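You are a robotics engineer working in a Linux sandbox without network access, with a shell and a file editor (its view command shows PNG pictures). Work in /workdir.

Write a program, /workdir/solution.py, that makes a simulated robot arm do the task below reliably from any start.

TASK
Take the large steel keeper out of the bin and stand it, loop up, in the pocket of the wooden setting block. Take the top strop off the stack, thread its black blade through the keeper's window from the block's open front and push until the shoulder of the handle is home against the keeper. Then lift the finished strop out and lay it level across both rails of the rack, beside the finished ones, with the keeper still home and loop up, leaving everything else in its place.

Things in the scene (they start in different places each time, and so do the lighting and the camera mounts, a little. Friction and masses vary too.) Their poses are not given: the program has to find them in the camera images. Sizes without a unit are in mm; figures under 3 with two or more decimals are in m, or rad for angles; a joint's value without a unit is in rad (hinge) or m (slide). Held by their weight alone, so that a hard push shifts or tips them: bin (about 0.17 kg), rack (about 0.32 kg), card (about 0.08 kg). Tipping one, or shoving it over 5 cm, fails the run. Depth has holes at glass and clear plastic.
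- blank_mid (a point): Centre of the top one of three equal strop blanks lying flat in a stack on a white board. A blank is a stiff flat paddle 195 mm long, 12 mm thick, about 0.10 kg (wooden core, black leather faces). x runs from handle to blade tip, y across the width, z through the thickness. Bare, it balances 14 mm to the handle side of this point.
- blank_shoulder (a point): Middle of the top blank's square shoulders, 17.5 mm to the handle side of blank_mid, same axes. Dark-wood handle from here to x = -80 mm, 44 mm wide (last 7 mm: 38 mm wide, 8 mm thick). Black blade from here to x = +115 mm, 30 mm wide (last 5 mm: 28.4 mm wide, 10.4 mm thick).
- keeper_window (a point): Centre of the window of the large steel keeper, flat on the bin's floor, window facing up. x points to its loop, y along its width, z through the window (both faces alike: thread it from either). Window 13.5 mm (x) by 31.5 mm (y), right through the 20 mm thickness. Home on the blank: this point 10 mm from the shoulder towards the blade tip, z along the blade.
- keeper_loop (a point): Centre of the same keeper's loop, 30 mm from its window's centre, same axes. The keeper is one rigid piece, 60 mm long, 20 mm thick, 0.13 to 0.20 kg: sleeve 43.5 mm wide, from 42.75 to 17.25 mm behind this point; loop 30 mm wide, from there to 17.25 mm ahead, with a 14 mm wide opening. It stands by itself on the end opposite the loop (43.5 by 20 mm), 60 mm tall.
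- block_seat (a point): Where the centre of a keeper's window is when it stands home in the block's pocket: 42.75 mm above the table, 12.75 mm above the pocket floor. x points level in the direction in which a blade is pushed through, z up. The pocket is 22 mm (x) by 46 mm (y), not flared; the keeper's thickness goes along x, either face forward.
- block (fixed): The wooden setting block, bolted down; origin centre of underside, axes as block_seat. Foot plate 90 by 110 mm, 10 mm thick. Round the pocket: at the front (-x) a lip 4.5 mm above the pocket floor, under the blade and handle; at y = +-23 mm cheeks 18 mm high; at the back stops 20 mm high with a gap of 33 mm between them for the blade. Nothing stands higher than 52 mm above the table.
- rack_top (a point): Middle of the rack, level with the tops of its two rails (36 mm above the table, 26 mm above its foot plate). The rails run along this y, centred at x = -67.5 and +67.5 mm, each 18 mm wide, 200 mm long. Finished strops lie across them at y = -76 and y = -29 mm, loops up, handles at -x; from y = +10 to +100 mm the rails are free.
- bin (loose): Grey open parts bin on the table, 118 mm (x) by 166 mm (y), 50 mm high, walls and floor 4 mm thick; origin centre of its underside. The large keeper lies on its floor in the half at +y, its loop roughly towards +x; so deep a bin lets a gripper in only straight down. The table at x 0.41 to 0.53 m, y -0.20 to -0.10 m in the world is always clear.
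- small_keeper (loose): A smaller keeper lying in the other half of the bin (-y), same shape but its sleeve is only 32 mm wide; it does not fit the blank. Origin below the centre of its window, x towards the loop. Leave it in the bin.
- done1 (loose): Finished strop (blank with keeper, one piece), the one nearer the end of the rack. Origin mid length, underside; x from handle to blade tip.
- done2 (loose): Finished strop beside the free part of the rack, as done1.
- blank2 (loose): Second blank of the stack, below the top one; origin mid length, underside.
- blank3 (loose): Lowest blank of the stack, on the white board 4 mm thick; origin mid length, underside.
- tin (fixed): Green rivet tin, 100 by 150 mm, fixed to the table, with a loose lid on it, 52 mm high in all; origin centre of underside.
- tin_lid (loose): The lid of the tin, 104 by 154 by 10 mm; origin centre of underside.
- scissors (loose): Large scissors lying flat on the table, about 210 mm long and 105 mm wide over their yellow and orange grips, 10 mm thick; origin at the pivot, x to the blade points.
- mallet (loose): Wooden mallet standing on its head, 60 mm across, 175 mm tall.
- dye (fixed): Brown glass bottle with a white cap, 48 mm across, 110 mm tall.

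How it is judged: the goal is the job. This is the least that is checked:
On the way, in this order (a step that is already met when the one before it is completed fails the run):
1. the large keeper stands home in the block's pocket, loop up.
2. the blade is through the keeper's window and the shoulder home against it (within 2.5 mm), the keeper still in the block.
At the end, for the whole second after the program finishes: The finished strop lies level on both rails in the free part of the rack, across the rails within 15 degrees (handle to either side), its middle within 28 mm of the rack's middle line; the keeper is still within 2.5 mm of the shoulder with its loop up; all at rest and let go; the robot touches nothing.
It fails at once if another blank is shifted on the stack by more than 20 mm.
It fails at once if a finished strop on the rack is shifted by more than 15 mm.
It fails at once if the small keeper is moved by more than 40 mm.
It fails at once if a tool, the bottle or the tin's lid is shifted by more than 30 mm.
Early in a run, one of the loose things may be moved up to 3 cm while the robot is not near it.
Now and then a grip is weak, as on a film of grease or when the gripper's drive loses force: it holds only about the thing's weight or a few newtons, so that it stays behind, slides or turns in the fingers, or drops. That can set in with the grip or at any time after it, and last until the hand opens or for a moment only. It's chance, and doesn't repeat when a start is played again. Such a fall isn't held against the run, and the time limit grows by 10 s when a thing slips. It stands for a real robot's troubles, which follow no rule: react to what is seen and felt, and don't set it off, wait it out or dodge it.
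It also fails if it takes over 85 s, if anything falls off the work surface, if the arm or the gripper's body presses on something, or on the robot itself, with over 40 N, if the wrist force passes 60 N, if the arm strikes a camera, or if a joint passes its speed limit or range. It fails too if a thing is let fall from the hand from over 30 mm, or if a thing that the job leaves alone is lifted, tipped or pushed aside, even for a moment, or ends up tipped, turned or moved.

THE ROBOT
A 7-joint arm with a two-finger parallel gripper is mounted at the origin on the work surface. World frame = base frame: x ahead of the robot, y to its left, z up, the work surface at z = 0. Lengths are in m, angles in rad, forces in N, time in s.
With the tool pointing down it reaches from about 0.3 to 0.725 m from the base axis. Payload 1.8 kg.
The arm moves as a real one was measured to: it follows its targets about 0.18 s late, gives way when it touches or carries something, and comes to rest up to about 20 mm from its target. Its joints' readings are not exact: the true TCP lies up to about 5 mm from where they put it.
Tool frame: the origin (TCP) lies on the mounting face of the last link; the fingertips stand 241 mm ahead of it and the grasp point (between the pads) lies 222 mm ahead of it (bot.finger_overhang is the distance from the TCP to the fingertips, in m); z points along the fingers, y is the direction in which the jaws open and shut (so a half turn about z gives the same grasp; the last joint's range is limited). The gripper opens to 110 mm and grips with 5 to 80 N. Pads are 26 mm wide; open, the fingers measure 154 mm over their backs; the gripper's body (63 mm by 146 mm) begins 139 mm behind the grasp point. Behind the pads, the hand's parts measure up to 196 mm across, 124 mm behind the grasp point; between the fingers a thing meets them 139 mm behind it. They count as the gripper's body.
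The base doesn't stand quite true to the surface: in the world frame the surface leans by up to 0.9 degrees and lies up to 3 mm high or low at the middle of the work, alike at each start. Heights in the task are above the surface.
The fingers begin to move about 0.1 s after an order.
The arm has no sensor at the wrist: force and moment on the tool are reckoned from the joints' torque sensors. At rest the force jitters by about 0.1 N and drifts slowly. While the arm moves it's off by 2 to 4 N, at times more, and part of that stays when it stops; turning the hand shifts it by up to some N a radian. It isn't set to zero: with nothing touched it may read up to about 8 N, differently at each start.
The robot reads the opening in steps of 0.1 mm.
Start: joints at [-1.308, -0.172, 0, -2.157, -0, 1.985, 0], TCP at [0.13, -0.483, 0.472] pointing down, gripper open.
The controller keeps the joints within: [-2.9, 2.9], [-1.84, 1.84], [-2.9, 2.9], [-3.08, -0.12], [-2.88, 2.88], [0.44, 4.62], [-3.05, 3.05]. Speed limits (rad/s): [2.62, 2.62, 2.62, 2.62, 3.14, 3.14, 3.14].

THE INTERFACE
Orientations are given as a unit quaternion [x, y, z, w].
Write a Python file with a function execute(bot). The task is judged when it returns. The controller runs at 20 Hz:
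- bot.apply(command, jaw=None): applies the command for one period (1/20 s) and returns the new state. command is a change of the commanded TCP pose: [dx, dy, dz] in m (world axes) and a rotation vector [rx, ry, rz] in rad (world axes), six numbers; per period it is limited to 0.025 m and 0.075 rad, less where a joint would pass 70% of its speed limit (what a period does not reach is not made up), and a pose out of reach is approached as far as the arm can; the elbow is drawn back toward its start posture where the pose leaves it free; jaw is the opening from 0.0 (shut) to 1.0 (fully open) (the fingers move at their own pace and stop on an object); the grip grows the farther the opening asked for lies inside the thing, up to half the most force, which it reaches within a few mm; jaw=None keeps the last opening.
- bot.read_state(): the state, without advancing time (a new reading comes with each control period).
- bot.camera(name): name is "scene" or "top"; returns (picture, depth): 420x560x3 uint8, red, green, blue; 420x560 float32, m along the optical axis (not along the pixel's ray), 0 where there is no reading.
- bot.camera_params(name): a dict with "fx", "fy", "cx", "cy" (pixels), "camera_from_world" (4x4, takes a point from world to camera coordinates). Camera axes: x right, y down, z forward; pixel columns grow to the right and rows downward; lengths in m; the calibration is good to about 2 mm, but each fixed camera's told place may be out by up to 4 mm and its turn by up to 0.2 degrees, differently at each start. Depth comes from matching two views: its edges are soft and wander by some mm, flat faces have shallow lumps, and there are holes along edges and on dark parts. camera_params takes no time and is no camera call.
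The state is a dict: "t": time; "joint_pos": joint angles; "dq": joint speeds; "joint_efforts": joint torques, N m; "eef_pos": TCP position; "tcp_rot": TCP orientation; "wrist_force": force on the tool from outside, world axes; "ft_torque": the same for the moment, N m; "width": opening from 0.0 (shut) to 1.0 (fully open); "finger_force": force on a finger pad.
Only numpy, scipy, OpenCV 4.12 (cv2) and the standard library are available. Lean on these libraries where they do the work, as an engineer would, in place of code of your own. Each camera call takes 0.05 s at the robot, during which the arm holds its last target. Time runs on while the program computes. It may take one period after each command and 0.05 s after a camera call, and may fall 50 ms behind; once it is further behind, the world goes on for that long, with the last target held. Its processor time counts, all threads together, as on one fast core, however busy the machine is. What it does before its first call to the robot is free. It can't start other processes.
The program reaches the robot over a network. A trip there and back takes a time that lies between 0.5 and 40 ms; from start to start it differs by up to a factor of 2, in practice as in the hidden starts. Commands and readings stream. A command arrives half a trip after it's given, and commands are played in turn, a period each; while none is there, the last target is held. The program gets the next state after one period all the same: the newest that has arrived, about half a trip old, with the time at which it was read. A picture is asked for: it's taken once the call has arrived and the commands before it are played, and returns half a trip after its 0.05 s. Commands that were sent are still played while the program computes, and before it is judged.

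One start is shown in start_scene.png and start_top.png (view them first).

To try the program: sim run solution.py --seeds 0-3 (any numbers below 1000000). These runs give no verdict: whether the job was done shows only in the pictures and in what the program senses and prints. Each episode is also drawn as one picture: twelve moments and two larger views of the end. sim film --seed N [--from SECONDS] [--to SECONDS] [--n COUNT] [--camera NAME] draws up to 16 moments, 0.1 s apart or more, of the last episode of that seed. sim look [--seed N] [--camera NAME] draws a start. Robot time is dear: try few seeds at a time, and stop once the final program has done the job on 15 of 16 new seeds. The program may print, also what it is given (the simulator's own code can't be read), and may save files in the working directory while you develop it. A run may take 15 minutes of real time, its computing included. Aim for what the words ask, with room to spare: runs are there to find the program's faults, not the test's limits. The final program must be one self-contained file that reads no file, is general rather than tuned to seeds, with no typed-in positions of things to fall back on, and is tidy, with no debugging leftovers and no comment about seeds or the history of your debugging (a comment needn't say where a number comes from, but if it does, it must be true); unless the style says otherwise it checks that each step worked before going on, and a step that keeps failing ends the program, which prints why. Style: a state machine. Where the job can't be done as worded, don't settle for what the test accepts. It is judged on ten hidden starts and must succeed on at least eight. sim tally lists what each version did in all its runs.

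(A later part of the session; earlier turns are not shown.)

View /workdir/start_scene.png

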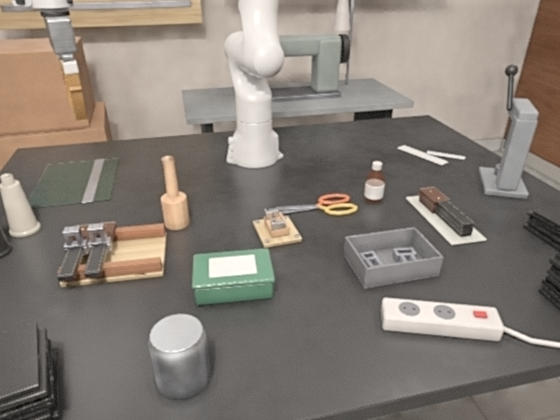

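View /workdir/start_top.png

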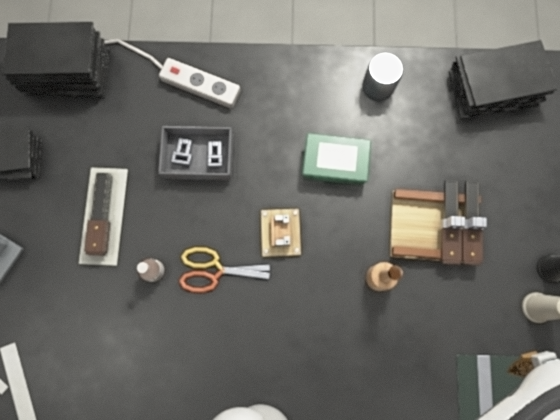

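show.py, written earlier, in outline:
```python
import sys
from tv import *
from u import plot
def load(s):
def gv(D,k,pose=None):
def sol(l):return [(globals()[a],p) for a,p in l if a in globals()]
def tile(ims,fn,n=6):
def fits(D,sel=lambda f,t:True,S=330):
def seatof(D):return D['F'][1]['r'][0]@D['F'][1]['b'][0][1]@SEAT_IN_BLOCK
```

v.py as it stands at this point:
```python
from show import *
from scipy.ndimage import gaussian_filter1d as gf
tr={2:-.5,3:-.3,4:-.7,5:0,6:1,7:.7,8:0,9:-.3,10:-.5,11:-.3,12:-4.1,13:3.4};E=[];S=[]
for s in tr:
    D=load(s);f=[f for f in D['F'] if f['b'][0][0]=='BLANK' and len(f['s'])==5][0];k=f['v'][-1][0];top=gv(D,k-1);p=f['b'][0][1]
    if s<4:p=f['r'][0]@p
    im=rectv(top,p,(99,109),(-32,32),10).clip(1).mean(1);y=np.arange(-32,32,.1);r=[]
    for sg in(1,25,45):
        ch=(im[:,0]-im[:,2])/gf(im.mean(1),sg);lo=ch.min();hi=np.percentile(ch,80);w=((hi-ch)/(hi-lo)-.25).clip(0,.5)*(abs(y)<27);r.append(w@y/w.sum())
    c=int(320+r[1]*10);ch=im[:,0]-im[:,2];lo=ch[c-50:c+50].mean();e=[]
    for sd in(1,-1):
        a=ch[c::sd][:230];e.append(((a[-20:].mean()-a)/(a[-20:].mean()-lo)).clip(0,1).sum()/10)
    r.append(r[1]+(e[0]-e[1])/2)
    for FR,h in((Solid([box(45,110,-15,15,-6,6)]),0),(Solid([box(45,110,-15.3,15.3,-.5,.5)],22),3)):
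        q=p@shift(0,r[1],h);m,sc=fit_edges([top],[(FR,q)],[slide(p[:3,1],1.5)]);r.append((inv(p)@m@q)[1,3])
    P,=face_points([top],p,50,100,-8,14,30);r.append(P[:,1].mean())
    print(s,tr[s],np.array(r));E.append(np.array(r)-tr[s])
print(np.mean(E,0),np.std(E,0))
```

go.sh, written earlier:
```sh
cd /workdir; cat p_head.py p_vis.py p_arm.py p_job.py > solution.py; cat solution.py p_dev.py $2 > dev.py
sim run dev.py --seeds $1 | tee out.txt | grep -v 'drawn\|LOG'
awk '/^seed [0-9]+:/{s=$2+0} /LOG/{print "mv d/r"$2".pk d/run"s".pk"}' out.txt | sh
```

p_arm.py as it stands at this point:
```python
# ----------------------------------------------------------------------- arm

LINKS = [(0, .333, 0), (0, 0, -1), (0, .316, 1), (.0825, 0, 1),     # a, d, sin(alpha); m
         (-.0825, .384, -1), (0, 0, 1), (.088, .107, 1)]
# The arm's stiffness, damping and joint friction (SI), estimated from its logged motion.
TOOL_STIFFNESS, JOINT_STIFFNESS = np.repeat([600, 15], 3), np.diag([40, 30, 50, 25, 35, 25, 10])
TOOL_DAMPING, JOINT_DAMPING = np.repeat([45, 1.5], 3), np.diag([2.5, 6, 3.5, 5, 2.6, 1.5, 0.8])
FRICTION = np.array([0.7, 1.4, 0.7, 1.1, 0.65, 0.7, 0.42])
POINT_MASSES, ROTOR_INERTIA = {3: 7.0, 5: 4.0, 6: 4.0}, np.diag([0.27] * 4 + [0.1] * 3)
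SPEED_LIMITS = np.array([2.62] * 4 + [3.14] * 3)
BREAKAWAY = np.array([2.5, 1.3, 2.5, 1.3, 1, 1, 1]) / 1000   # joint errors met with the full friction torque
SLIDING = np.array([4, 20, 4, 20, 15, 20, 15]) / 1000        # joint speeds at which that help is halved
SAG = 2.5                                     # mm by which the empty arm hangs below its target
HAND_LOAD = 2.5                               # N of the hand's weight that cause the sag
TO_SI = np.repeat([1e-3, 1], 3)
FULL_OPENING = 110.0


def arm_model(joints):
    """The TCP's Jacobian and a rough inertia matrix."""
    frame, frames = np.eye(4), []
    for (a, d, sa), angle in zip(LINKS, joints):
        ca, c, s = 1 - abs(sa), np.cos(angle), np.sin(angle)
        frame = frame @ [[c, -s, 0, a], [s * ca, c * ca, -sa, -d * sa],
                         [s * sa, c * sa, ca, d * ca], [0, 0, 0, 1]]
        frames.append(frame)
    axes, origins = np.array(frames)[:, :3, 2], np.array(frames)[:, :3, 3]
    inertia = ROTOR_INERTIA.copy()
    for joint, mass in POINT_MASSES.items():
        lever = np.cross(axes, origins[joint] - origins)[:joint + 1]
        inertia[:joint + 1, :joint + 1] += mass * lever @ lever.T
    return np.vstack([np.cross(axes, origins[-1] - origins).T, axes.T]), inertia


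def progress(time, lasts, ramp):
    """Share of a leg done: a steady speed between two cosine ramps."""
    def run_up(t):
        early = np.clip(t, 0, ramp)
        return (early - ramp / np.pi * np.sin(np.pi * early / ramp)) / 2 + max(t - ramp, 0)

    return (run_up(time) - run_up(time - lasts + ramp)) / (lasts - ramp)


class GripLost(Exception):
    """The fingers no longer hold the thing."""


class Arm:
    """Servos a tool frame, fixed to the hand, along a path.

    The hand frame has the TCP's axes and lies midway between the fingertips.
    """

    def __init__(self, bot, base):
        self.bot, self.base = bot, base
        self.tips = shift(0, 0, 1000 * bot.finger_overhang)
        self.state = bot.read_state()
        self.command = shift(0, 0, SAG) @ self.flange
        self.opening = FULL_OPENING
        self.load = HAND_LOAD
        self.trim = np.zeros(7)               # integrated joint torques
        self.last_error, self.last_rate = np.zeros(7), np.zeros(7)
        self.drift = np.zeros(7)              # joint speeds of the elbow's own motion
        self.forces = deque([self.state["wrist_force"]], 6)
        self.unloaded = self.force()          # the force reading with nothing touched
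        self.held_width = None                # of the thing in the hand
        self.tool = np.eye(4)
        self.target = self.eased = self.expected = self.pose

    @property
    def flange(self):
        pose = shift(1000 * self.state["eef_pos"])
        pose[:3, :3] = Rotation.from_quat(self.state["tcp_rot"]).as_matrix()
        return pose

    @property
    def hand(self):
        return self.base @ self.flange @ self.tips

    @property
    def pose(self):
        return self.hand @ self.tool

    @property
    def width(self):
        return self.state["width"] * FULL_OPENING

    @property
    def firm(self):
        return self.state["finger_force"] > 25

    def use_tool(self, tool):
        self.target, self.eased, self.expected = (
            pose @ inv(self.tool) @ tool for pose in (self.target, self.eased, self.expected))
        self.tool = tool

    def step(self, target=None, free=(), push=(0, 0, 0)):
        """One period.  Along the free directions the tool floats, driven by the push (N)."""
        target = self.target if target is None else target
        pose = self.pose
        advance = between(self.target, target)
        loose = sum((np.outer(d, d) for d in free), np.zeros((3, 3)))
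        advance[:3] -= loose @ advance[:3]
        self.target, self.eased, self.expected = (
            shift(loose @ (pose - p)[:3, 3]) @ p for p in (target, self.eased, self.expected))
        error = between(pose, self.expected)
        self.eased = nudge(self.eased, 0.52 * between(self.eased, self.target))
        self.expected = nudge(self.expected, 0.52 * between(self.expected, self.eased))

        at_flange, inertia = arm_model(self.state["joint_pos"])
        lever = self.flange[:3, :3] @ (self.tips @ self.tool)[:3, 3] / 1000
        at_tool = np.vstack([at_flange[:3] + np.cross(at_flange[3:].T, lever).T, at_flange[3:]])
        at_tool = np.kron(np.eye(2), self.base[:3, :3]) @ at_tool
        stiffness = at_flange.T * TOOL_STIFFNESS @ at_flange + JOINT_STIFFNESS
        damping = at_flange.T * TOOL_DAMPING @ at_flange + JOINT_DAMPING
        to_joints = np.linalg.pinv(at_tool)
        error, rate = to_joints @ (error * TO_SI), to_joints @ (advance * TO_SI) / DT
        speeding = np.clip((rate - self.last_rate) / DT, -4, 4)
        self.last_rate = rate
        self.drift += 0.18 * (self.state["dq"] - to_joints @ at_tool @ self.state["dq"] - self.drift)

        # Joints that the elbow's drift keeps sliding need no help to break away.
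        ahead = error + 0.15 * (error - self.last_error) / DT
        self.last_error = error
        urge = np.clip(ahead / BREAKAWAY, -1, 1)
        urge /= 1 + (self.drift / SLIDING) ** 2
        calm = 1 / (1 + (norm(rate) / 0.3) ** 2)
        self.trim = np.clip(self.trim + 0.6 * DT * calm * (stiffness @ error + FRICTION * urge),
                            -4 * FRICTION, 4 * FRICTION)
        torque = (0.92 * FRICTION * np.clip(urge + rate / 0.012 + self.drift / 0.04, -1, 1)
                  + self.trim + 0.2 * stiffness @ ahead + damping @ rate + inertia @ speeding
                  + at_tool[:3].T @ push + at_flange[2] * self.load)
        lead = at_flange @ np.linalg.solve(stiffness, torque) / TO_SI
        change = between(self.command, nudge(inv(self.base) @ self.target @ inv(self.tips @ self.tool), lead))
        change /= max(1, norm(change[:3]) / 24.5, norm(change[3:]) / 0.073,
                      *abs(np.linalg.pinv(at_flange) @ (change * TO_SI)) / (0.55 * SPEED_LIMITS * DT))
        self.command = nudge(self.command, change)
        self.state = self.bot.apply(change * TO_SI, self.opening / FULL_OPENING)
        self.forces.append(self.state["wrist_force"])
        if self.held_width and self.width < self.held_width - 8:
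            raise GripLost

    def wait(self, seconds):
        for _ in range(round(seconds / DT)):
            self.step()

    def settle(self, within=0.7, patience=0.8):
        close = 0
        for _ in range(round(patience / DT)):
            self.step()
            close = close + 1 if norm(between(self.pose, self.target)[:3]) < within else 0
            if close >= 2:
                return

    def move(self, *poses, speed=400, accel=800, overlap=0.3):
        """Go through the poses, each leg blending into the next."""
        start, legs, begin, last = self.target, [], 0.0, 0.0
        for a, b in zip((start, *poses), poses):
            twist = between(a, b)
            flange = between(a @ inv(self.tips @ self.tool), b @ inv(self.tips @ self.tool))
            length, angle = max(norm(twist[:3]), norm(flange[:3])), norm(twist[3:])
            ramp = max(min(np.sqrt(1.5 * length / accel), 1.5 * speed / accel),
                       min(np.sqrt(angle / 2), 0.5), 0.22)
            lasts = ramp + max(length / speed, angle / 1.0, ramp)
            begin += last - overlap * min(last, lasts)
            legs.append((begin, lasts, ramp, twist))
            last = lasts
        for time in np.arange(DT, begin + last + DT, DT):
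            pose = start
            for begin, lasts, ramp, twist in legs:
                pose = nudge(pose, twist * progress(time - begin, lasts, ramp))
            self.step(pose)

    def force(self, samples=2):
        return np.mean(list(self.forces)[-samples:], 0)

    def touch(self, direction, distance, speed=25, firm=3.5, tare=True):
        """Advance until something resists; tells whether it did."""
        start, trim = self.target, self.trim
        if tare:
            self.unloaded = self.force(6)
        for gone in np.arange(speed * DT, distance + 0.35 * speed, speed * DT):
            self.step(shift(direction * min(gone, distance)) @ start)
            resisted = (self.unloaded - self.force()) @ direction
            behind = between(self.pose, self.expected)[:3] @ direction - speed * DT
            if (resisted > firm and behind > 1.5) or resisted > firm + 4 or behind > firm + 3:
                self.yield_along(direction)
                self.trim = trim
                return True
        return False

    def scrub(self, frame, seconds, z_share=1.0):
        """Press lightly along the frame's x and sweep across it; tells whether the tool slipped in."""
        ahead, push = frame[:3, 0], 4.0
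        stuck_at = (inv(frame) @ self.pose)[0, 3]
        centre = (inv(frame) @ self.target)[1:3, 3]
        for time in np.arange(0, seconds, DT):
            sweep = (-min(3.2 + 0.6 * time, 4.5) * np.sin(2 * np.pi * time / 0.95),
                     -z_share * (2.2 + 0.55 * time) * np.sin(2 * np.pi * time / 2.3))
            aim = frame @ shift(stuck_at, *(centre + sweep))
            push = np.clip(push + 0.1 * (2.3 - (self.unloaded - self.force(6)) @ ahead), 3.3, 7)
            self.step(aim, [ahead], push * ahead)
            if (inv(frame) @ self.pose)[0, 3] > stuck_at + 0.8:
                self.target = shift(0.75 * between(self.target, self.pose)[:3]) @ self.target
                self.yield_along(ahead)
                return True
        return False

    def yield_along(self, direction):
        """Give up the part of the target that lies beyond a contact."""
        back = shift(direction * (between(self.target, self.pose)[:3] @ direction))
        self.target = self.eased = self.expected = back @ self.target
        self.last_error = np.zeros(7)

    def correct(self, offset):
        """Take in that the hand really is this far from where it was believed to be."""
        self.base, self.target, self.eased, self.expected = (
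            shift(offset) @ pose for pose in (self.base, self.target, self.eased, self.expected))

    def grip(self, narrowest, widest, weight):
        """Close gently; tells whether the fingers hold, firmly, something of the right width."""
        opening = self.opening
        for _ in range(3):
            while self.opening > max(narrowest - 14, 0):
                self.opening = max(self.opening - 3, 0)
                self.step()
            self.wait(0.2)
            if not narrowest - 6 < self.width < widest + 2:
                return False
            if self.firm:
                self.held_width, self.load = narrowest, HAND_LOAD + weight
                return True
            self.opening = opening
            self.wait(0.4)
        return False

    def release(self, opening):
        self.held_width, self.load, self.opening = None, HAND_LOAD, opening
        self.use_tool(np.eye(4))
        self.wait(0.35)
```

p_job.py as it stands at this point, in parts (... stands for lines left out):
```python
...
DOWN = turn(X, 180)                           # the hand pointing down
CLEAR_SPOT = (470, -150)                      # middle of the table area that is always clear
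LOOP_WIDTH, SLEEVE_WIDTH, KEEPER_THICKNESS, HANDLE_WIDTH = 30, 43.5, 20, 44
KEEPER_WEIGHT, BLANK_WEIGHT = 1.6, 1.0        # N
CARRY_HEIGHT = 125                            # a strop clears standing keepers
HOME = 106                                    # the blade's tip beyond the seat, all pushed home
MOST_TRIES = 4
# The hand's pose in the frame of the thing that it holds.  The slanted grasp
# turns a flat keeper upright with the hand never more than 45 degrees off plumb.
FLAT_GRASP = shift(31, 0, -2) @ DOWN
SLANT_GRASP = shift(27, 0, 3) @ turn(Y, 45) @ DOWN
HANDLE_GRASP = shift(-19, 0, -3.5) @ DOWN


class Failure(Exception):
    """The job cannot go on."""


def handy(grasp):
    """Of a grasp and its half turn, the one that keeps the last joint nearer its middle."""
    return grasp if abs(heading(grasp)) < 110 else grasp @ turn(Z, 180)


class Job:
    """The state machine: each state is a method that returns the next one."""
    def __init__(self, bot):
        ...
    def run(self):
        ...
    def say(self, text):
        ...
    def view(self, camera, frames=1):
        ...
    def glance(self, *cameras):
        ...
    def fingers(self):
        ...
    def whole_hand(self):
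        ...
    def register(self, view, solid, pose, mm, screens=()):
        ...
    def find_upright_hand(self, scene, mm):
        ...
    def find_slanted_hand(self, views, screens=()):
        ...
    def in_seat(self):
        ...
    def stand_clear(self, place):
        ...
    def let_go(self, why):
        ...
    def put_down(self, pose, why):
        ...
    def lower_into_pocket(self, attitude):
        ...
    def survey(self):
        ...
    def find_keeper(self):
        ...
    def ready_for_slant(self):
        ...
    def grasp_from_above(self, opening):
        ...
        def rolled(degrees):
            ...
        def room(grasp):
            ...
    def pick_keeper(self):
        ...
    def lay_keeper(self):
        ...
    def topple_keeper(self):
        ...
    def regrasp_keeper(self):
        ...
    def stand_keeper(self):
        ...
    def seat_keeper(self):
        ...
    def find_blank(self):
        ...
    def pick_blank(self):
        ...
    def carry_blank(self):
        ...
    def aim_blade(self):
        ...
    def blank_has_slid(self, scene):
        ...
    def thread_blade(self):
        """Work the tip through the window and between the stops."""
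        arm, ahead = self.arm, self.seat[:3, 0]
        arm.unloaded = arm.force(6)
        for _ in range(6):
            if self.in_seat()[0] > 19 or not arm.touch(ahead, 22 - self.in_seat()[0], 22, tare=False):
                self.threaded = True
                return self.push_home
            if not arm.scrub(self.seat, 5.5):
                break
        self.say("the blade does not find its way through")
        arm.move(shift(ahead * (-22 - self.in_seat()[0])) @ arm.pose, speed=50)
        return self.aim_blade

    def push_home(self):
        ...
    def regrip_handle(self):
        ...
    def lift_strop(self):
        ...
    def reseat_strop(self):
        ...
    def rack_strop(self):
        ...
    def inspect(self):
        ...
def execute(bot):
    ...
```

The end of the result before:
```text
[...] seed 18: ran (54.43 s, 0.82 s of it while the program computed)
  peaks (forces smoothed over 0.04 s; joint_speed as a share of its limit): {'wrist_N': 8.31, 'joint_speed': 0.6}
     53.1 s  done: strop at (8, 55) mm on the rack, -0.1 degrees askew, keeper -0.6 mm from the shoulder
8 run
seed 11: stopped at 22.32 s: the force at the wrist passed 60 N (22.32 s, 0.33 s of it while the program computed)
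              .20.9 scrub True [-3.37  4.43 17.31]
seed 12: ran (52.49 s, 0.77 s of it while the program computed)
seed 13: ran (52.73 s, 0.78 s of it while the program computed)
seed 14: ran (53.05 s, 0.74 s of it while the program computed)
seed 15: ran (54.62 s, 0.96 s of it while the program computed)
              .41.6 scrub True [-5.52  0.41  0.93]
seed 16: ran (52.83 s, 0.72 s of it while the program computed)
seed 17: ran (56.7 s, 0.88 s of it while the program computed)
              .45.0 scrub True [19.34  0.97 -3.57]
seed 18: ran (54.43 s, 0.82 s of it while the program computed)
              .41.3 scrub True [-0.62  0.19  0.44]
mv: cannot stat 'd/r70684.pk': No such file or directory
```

```bash
cd /workdir; sed -n 1,26p o.txt; sed -n '/^seed 17/,/^seed 18/p' o.txt | tail -20; sim film --seed 11 --from 20.4 --to 22.3 --n 6; cp pics/part_11_*.png c.png; cp keep/run11.pk d/; python3 show.py 11 19.5 28.5
```

View /workdir/c.png

View /workdir/a.png

```text
seed 11: stopped at 22.32 s: the force at the wrist passed 60 N (22.32 s, 0.33 s of it while the program computed)
  peaks (forces smoothed over 0.04 s; joint_speed as a share of its limit): {'wrist_N': 69.94, 'joint_speed': 0.56}
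  printed:
      0.0 s  survey
      0.4 s  find_keeper
      0.8 s  pick_keeper
              .4.6 correct [-6.39  3.3  -2.78]
              .6.5 grip True 29.7
      6.5 s  lay_keeper
              .10.4 touch False [156.94  38.1  -23.23]
              .11.1 touch True [157.42  39.48 -33.01]
     11.4 s  regrasp_keeper
              .13.4 correct [ 0.36  0.25 -0.63]
              .14.7 grip True 27.5
     15.1 s  stand_keeper
              .18.0 correct [ 1.24 -5.04 -0.77]
              .18.0 fit_held_keeper [-0.4  -2.85  0.23 -0.04  0.01  0.  ] 0.6783077120780945
     18.0 s  seat_keeper
              .20.7 touch True [-3.83  1.05 18.97]
              .20.9 scrub True [-3.37  4.43 17.31]
              .21.0 touch True [-6.82  6.8   5.31]
seed 12: ran (52.49 s, 0.77 s of it while the program computed)
  peaks (forces smoothed over 0.04 s; joint_speed as a share of its limit): {'wrist_N': 8.61, 'joint_speed': 0.53}
  printed:
      0.0 s  survey
      0.5 s  find_keeper
              .34.3 touch True [-401.83  -17.1    -2.85]
              .34.3 correct [0.  0.  0.1]
              .36.7 grip True 39.6
     36.7 s  carry_blank
     40.2 s  aim_blade
              .41.2 blade_droop 0.7177207737710334
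              .41.2 correct [ 1.26 -0.06 -0.  ]
     41.7 s  thread_blade
              .44.2 touch True [17.72 -0.36  0.05]
              .45.0 scrub True [19.34  0.97 -3.57]
     45.0 s  push_home
              .46.5 touch False [95.14  2.63 -1.88]
              .47.2 touch True [107.75   3.03  -2.28]
     47.5 s  lift_strop
     48.3 s  rack_strop
              .52.8 touch True [316.35   8.51  -0.13]
     55.1 s  inspect
              .55.3 keeper_gap 0.0146084174571115
     55.3 s  done: strop at (8, 55) mm on the rack, -0.8 degrees askew, keeper 0.0 mm from the shoulder
seed 18: ran (54.43 s, 0.82 s of it while the program computed)
picture: /workdir/pics/part_1_11.png
cp: cannot stat 'pics/part_11_*.png': No such file or directory
```

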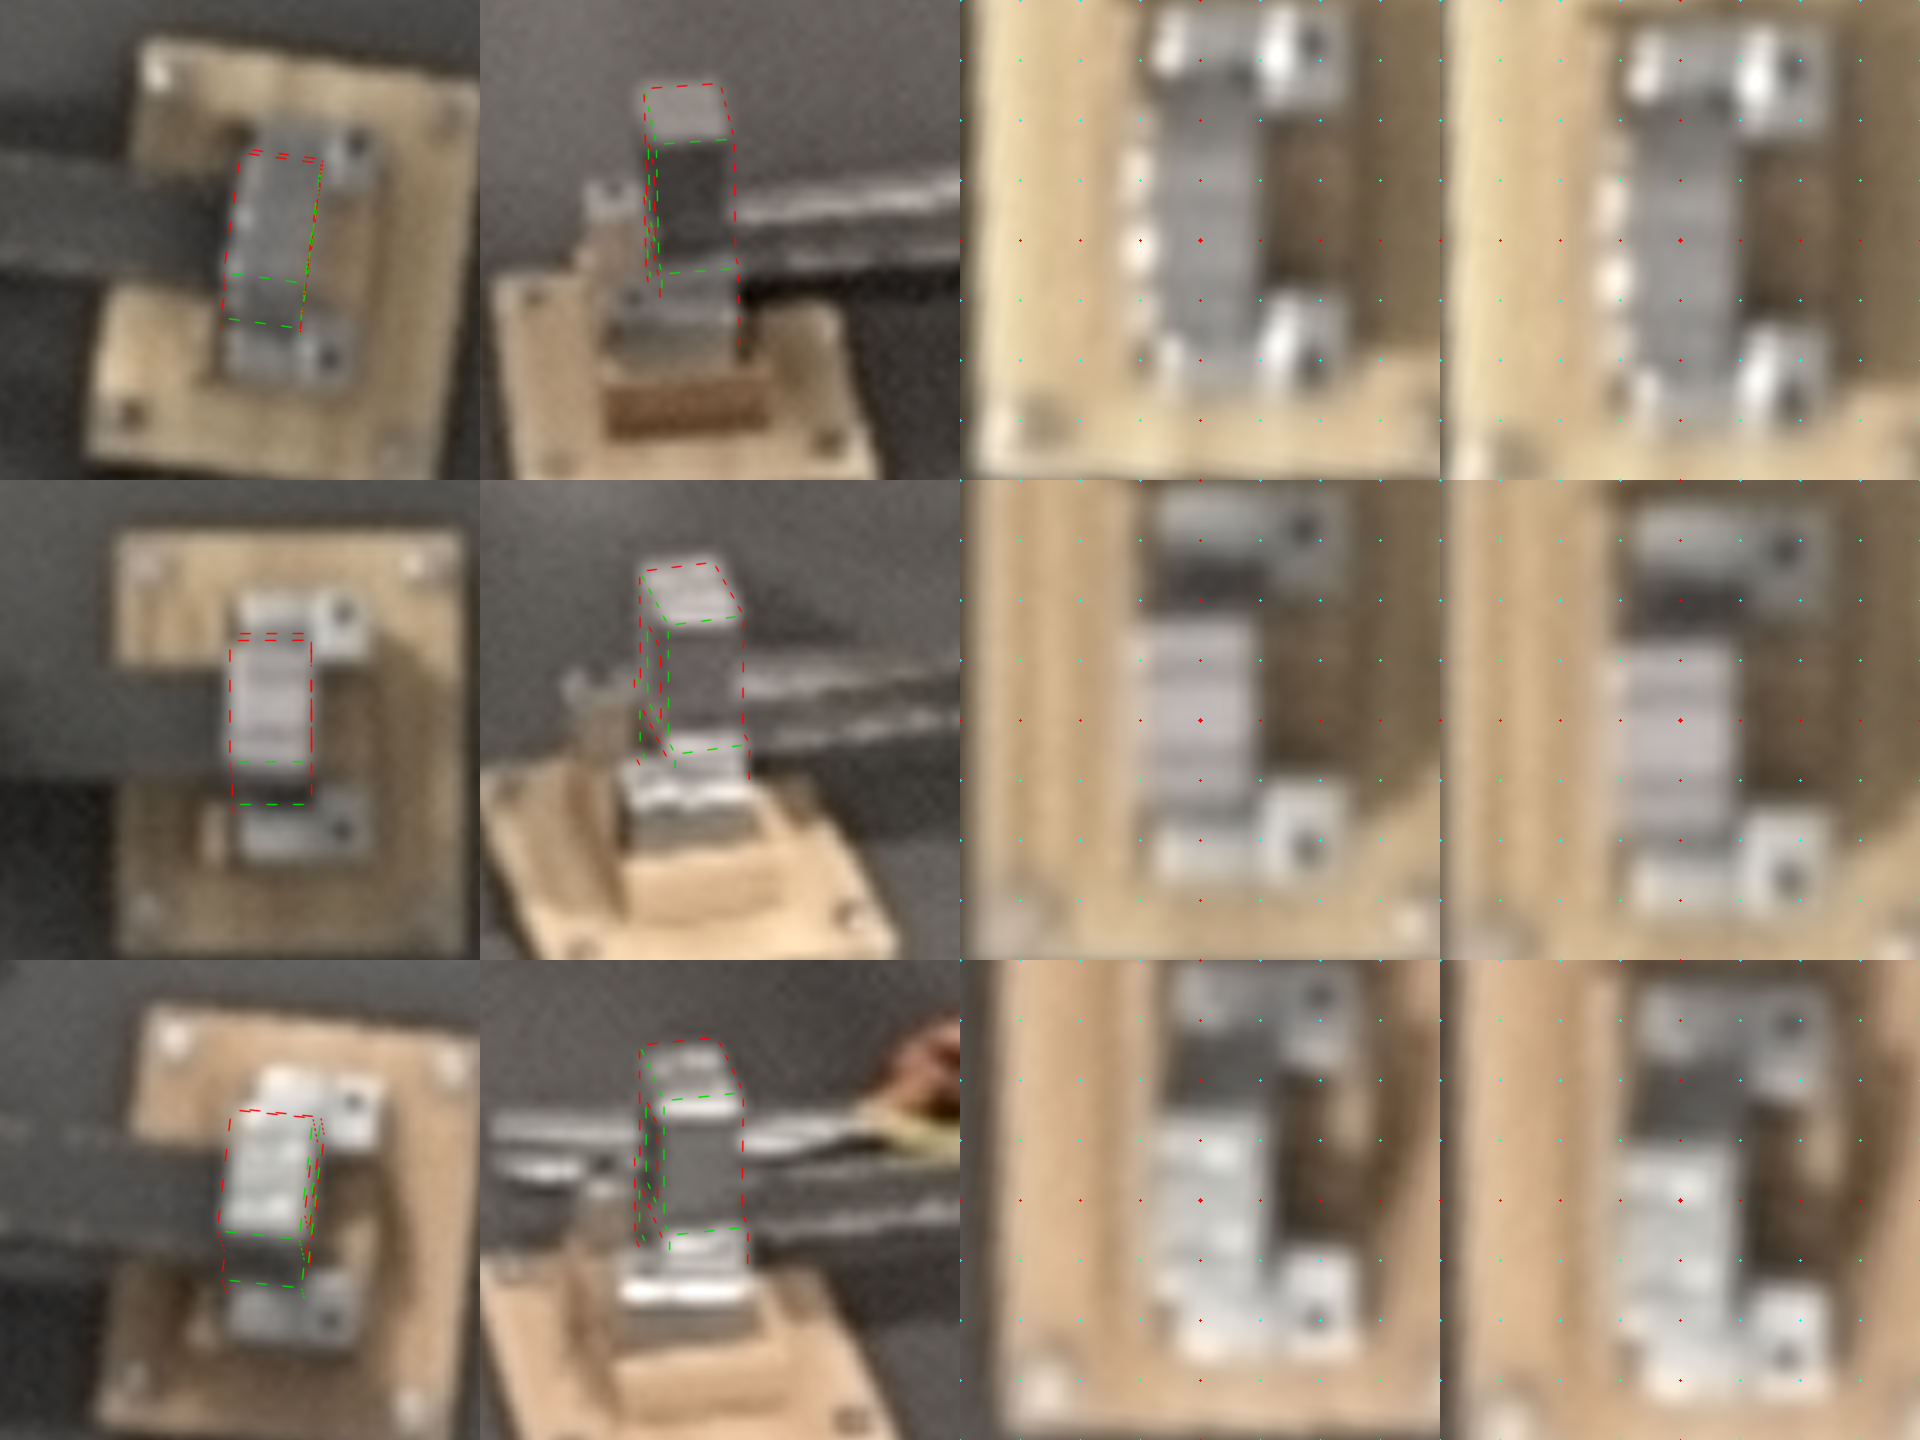

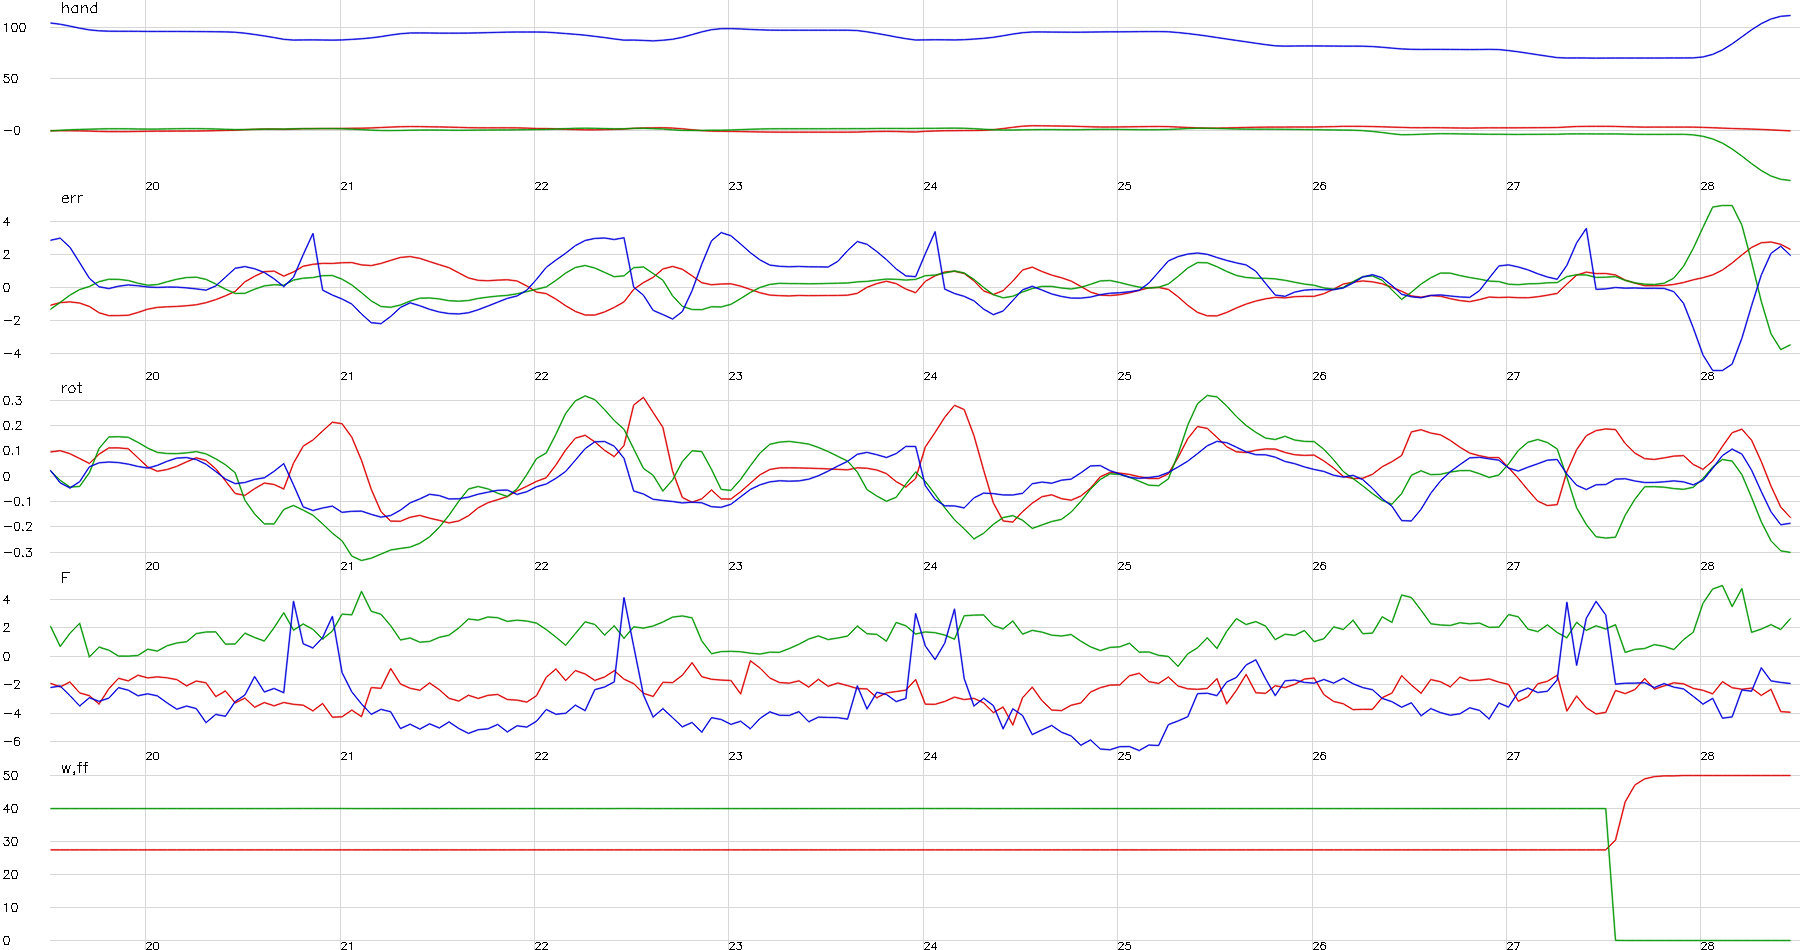

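```bash
cd /workdir; python3 - <<'E'
s=open('p_arm.py').read()
s=s.replace("        centre = (inv(frame) @ self.target)[1:3, 3]\n","        centre = self.target\n").replace("aim = frame @ shift(stuck_at, *(centre + sweep))","aim = shift(frame[:3, 1:3] @ sweep) @ centre")
s=s.replace("class GripLost",'class Failure(Exception):\n    """The job cannot go on."""\n\n\nclass GripLost')
s=s.replace("        if self.held_width and","        if norm(self.force()) > MOST_FORCE:\n            raise Failure(\"the hand has run into something\")\n        if self.held_width and").replace("FULL_OPENING = 110.0\n","FULL_OPENING = 110.0\nMOST_FORCE = 35                               # N, as read\n")
open('p_arm.py','w').write(s)
s=open('p_job.py').read()
s=s.replace('class Failure(Exception):\n    """The job cannot go on."""\n\n\n','')
s=s.replace("arm.scrub(self.seat, 5.5)","arm.scrub(self.seat, 5.5, 1.0 if self.in_seat()[0] < 5 else 0.2)")
open('p_job.py','w').write(s)
E
cat > x_weak.py <<'E'
_ST={};_say=Job.say
def say(s,t):_ST.setdefault(t,s.bot.read_state()['t']);_say(s,t)
Job.say=say
class WRAP:
    def __init__(s,b):s.b=b;s.finger_overhang=b.finger_overhang;s.camera=b.camera;s.camera_params=b.camera_params;s.on=None;s.n=0
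    def f(s,st):return dict(st,finger_force=40.) if s.on else st
    def read_state(s):return s.f(s.b.read_state())
    def apply(s,c,j):
        st=s.b.read_state();name,dt,force,dur=WEAK
        if s.on is None and st['t']>_ST.get(name,999)+dt:s.on=st['t'];s.j=st['width']+1.2/110;s.j0=j;print('WEAK on',WEAK,st['t'])
        if s.on:
            s.n=s.n+1 if st['finger_force']<.15 else 0
            if j>s.j0+.02 or s.n>4 or st['t']>s.on+dur:s.on=0;print('WEAK off',st['t'],st['finger_force'])
            else:s.j+=np.clip(st['finger_force']-force,-2,8)*.012/110;j=s.j
        return s.f(s.b.apply(c,j))
E
cat > wk.sh <<'E'
(cat x_weak.py; echo "WEAK=$2") > x.py; sh go.sh $1 x.py | grep -v 'correct\|printed' | awk '/^seed|peaks/{print} /WEAK on/{p=1} p'
E
sh wk.sh 11 "('lift_strop',0,2.5,99)"; grep -A6 seat_keeper out.txt; sh wk.sh 19 "('lay_keeper',1.3,0.5,99)"; sh wk.sh 20 "('stand_keeper',0.3,1.5,99)"; sh wk.sh 21 "('carry_blank',1.0,1.5,99)"
```

```text
seed 11: ran (76.53 s, 0.8 s of it while the program computed)
  peaks (forces smoothed over 0.04 s; joint_speed as a share of its limit): {'wrist_N': 15.98, 'joint_speed': 0.54}
    WEAK on ('lift_strop', 0, 2.5, 99) 44.7167
     45.5 s  rack_strop
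    WEAK off 48.7667 0.0
     49.0 s  it slipped from the fingers
     51.3 s  find_blank
              .52.6 find_fallen_blank 26.881962991647015 (array([ 482.5 , -499.5 ,   43.88]), array([0.99, 0.17, 0.01]))
              .52.6 find_fallen_blank 0 None
              .52.6 keeper_gap 0.9269264550447929
     52.6 s  pick_blank
              .57.7 grip False 30.6
     57.7 s  no firm hold on the handle
     60.2 s  find_blank
              .61.5 find_fallen_blank 27.480750973359136 (array([ 481.45, -511.54,   42.94]), array([0.97, 0.25, 0.  ]))
              .61.5 find_fallen_blank 0 None
              .61.5 keeper_gap 0.6827123449746182
     61.5 s  pick_blank
              .66.4 grip True 41.3
     66.4 s  reseat_strop
              .71.6 touch True [-3.33  2.61 17.15]
              .75.1 scrub False [-3.11 -0.74 17.09]
     75.1 s  giving up: the strop does not go back into the block
1 run
     18.4 s  seat_keeper
              .21.1 touch True [-3.85  1.   18.21]
              .21.9 scrub True [-5.23  2.48 16.71]
              .22.4 touch False [-4.54  3.08 12.38]
              .23.6 touch True [0.7  2.79 0.72]
     24.9 s  find_blank
              .27.9 keeper_gap None
seed 19: ran (57.43 s, 0.92 s of it while the program computed)
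  peaks (forces smoothed over 0.04 s; joint_speed as a share of its limit): {'wrist_N': 6.61, 'joint_speed': 0.56}
    WEAK on ('lay_keeper', 1.3, 0.5, 99) 8.35
    WEAK off 10.35 0.0
              .10.4 touch True [186.82  20.36  -5.03]
     10.4 s  the keeper has shifted in the fingers
     13.6 s  find_keeper
              .13.9 find_fallen_keeper 0.6164174675941467 (array([ 454.94, -159.95,   10.  ]), array([0., 0., 1.]))
     13.9 s  regrasp_keeper
              .19.1 grip True 26.4
     19.6 s  stand_keeper
              .22.5 fit_held_keeper [-0.32 -2.55 -1.93 -0.    0.    0.  ] 0.5974903702735901
     22.5 s  seat_keeper
              .25.3 touch True [-4.21  0.7  17.1 ]
              .25.4 scrub True [-3.66  1.23 16.04]
              .25.9 touch False [-4.2   0.85 11.95]
              .27.3 touch True [ 0.07  1.51 -0.18]
     28.5 s  find_blank
              .31.6 keeper_gap None
     31.6 s  pick_blank
              .35.4 touch True [-378.77  -53.45   -2.19]
              .37.8 grip True 39.4
     37.8 s  carry_blank
     41.3 s  aim_blade
              .42.4 blade_droop 1.4705393613734015
     42.9 s  thread_blade
              .45.7 touch False [21.69 -0.58 -0.6 ]
     45.7 s  push_home
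              .47.1 touch False [96.9  -0.19 -0.6 ]
              .47.8 touch True [107.73   0.43   0.1 ]
     48.1 s  lift_strop
     48.9 s  rack_strop
              .53.5 touch True [347.63  63.33   0.21]
     55.9 s  inspect
              .56.0 keeper_gap -2.885806808868381
     56.0 s  done: strop at (9, 56) mm on the rack, 1.6 degrees askew, keeper -2.9 mm from the shoulder
1 run
seed 20: ran (54.27 s, 0.81 s of it while the program computed)
  peaks (forces smoothed over 0.04 s; joint_speed as a share of its limit): {'wrist_N': 8.38, 'joint_speed': 0.55}
    WEAK on ('stand_keeper', 0.3, 1.5, 99) 16.0833
              .18.6 fit_held_keeper [ 0.05 -5.71 -1.97 -0.09 -0.   -0.  ] 0.576091468334198
     18.6 s  seat_keeper
              .21.7 touch False [-2.53  0.22 11.47]
              .22.9 touch True [ 1.26 -0.63  2.57]
              .24.1 touch True [ 1.46 -0.45 -1.02]
    WEAK off 24.1167 1.4999842643737793
     25.4 s  find_blank
              .28.7 keeper_gap None
     28.7 s  pick_blank
              .32.5 touch True [-398.99   15.96   -2.75]
              .34.9 grip True 41.2
     34.9 s  carry_blank
     38.2 s  aim_blade
              .39.1 blade_droop -0.6513755145437402
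     39.6 s  thread_blade
              .42.5 touch False [23.18 -0.2  -0.19]
     42.5 s  push_home
              .43.9 touch False [96.81 -0.39 -0.35]
              .44.6 touch True [106.91  -0.24  -0.37]
     44.9 s  lift_strop
     45.7 s  rack_strop
              .50.4 touch True [339.05  20.87  -1.75]
     52.7 s  inspect
              .52.9 keeper_gap 0.8859537358822536
     52.9 s  done: strop at (3, 52) mm on the rack, 1.1 degrees askew, keeper 0.9 mm from the shoulder
1 run
seed 21: ran (45.69 s, 0.83 s of it while the program computed)
  peaks (forces smoothed over 0.04 s; joint_speed as a share of its limit): {'wrist_N': 5.52, 'joint_speed': 0.62}
```

```bash
cd /workdir; cat out.txt; cp $(ls -t pics/film*_21.png | head -1) c.png; cp $(ls -t pics/film*_11.png | head -1) a.png; cat > v.py <<'E'
from show import *
tile(fits(load(11),lambda f,t:t>43)[:18]+fits(load(21),lambda f,t:t>.3)[:12]+fits(load(19),lambda f,t:t>55),'b.png')
E
python3 v.py
```

View /workdir/a.png

View /workdir/b.png

```text
seed 21: ran (45.69 s, 0.83 s of it while the program computed)
  peaks (forces smoothed over 0.04 s; joint_speed as a share of its limit): {'wrist_N': 5.52, 'joint_speed': 0.62}
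  printed:
    LOG 34849
      0.0 s  survey
      0.5 s  find_keeper
      0.8 s  pick_keeper
              .4.0 correct [ 1.12  5.02 -1.58]
              .5.9 grip True 29.1
      5.9 s  lay_keeper
              .9.8 touch False [172.7    2.45 -22.94]
              .10.5 touch True [173.7    3.1  -33.29]
     10.8 s  regrasp_keeper
              .12.8 correct [0.91 2.   0.55]
              .14.4 grip True 27.5
     14.8 s  stand_keeper
              .17.7 correct [-0.17 -3.83  0.51]
              .17.8 fit_held_keeper [-0.46 -3.72  0.68 -0.05  0.01 -0.  ] 0.5205780863761902
     17.8 s  seat_keeper
              .20.8 touch False [-2.94  0.4  11.92]
              .21.9 touch True [ 0.97 -0.11  3.42]
              .23.2 touch True [ 2.86 -0.67  3.27]
              .24.4 touch True [ 2.74 -0.24  3.41]
     24.4 s  the keeper does not go into the pocket
     25.6 s  stand_keeper
              .26.5 correct [0.29 0.3  0.05]
              .26.6 fit_held_keeper [-0.33 -2.68  0.72 -0.06  0.01  0.  ] 0.4977967143058777
     26.6 s  seat_keeper
              .29.6 touch False [-2.63  0.42 12.1 ]
              .30.8 touch True [1.02 0.77 7.05]
              .31.9 touch True [ 2.39 -0.53  7.08]
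              .33.0 touch True [ 3.61 -0.33  6.59]
     33.0 s  the keeper does not go into the pocket
     34.2 s  stand_keeper
              .35.1 correct [ 0.16  0.08 -0.15]
              .35.1 fit_held_keeper [-0.31 -2.46 -4.28 -0.06  0.01  0.  ] 0.4817429482936859
     35.1 s  seat_keeper
              .38.1 touch False [-2.79 -0.01 11.91]
              .39.5 touch True [1.27 0.   2.24]
     40.7 s  the keeper does not stand home
     44.0 s  find_keeper
    fallen_keeper
        place, misfit = match_heights(heights, KEEPER.at(rest), range(0, 360, 10), points.mean(0), 15,
                        ~~~~~~~~~~~~~^^^^^^^^^^^^^^^^^^^^^^^^^^^^^^^^^^^^^^^^^^^^^^^^^^^^^^^^^^^^^^^^^
                                      support, 2)
                                      ^^^^^^^^^^^
      File "/workdir/dev.py", line 365, in match_heights
        squares, cross, own, count = (cv2.matchTemplate(a, b, cv2.TM_CCORR) for a, b in (
        ^^^^^^^^^^^^^^^^^^^^^^^^^^
      File "/workdir/dev.py", line 365, in <genexpr>
        squares, cross, own, count = (cv2.matchTemplate(a, b, cv2.TM_CCORR) for a, b in (
                                      ~~~~~~~~~~~~~~~~~^^^^^^^^^^^^^^^^^^^^
    cv2.error: OpenCV(4.12.0) /io/opencv/modules/imgproc/src/templmatch.cpp:1168: error: (-215:Assertion failed) (depth == CV_8U || depth == CV_32F) && type == _templ.type() && _img.dims() <= 2 in function 'matchTemplate'
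    
seed 21 drawn, picture: /workdir/pics/film_40_21.png
1 run
```

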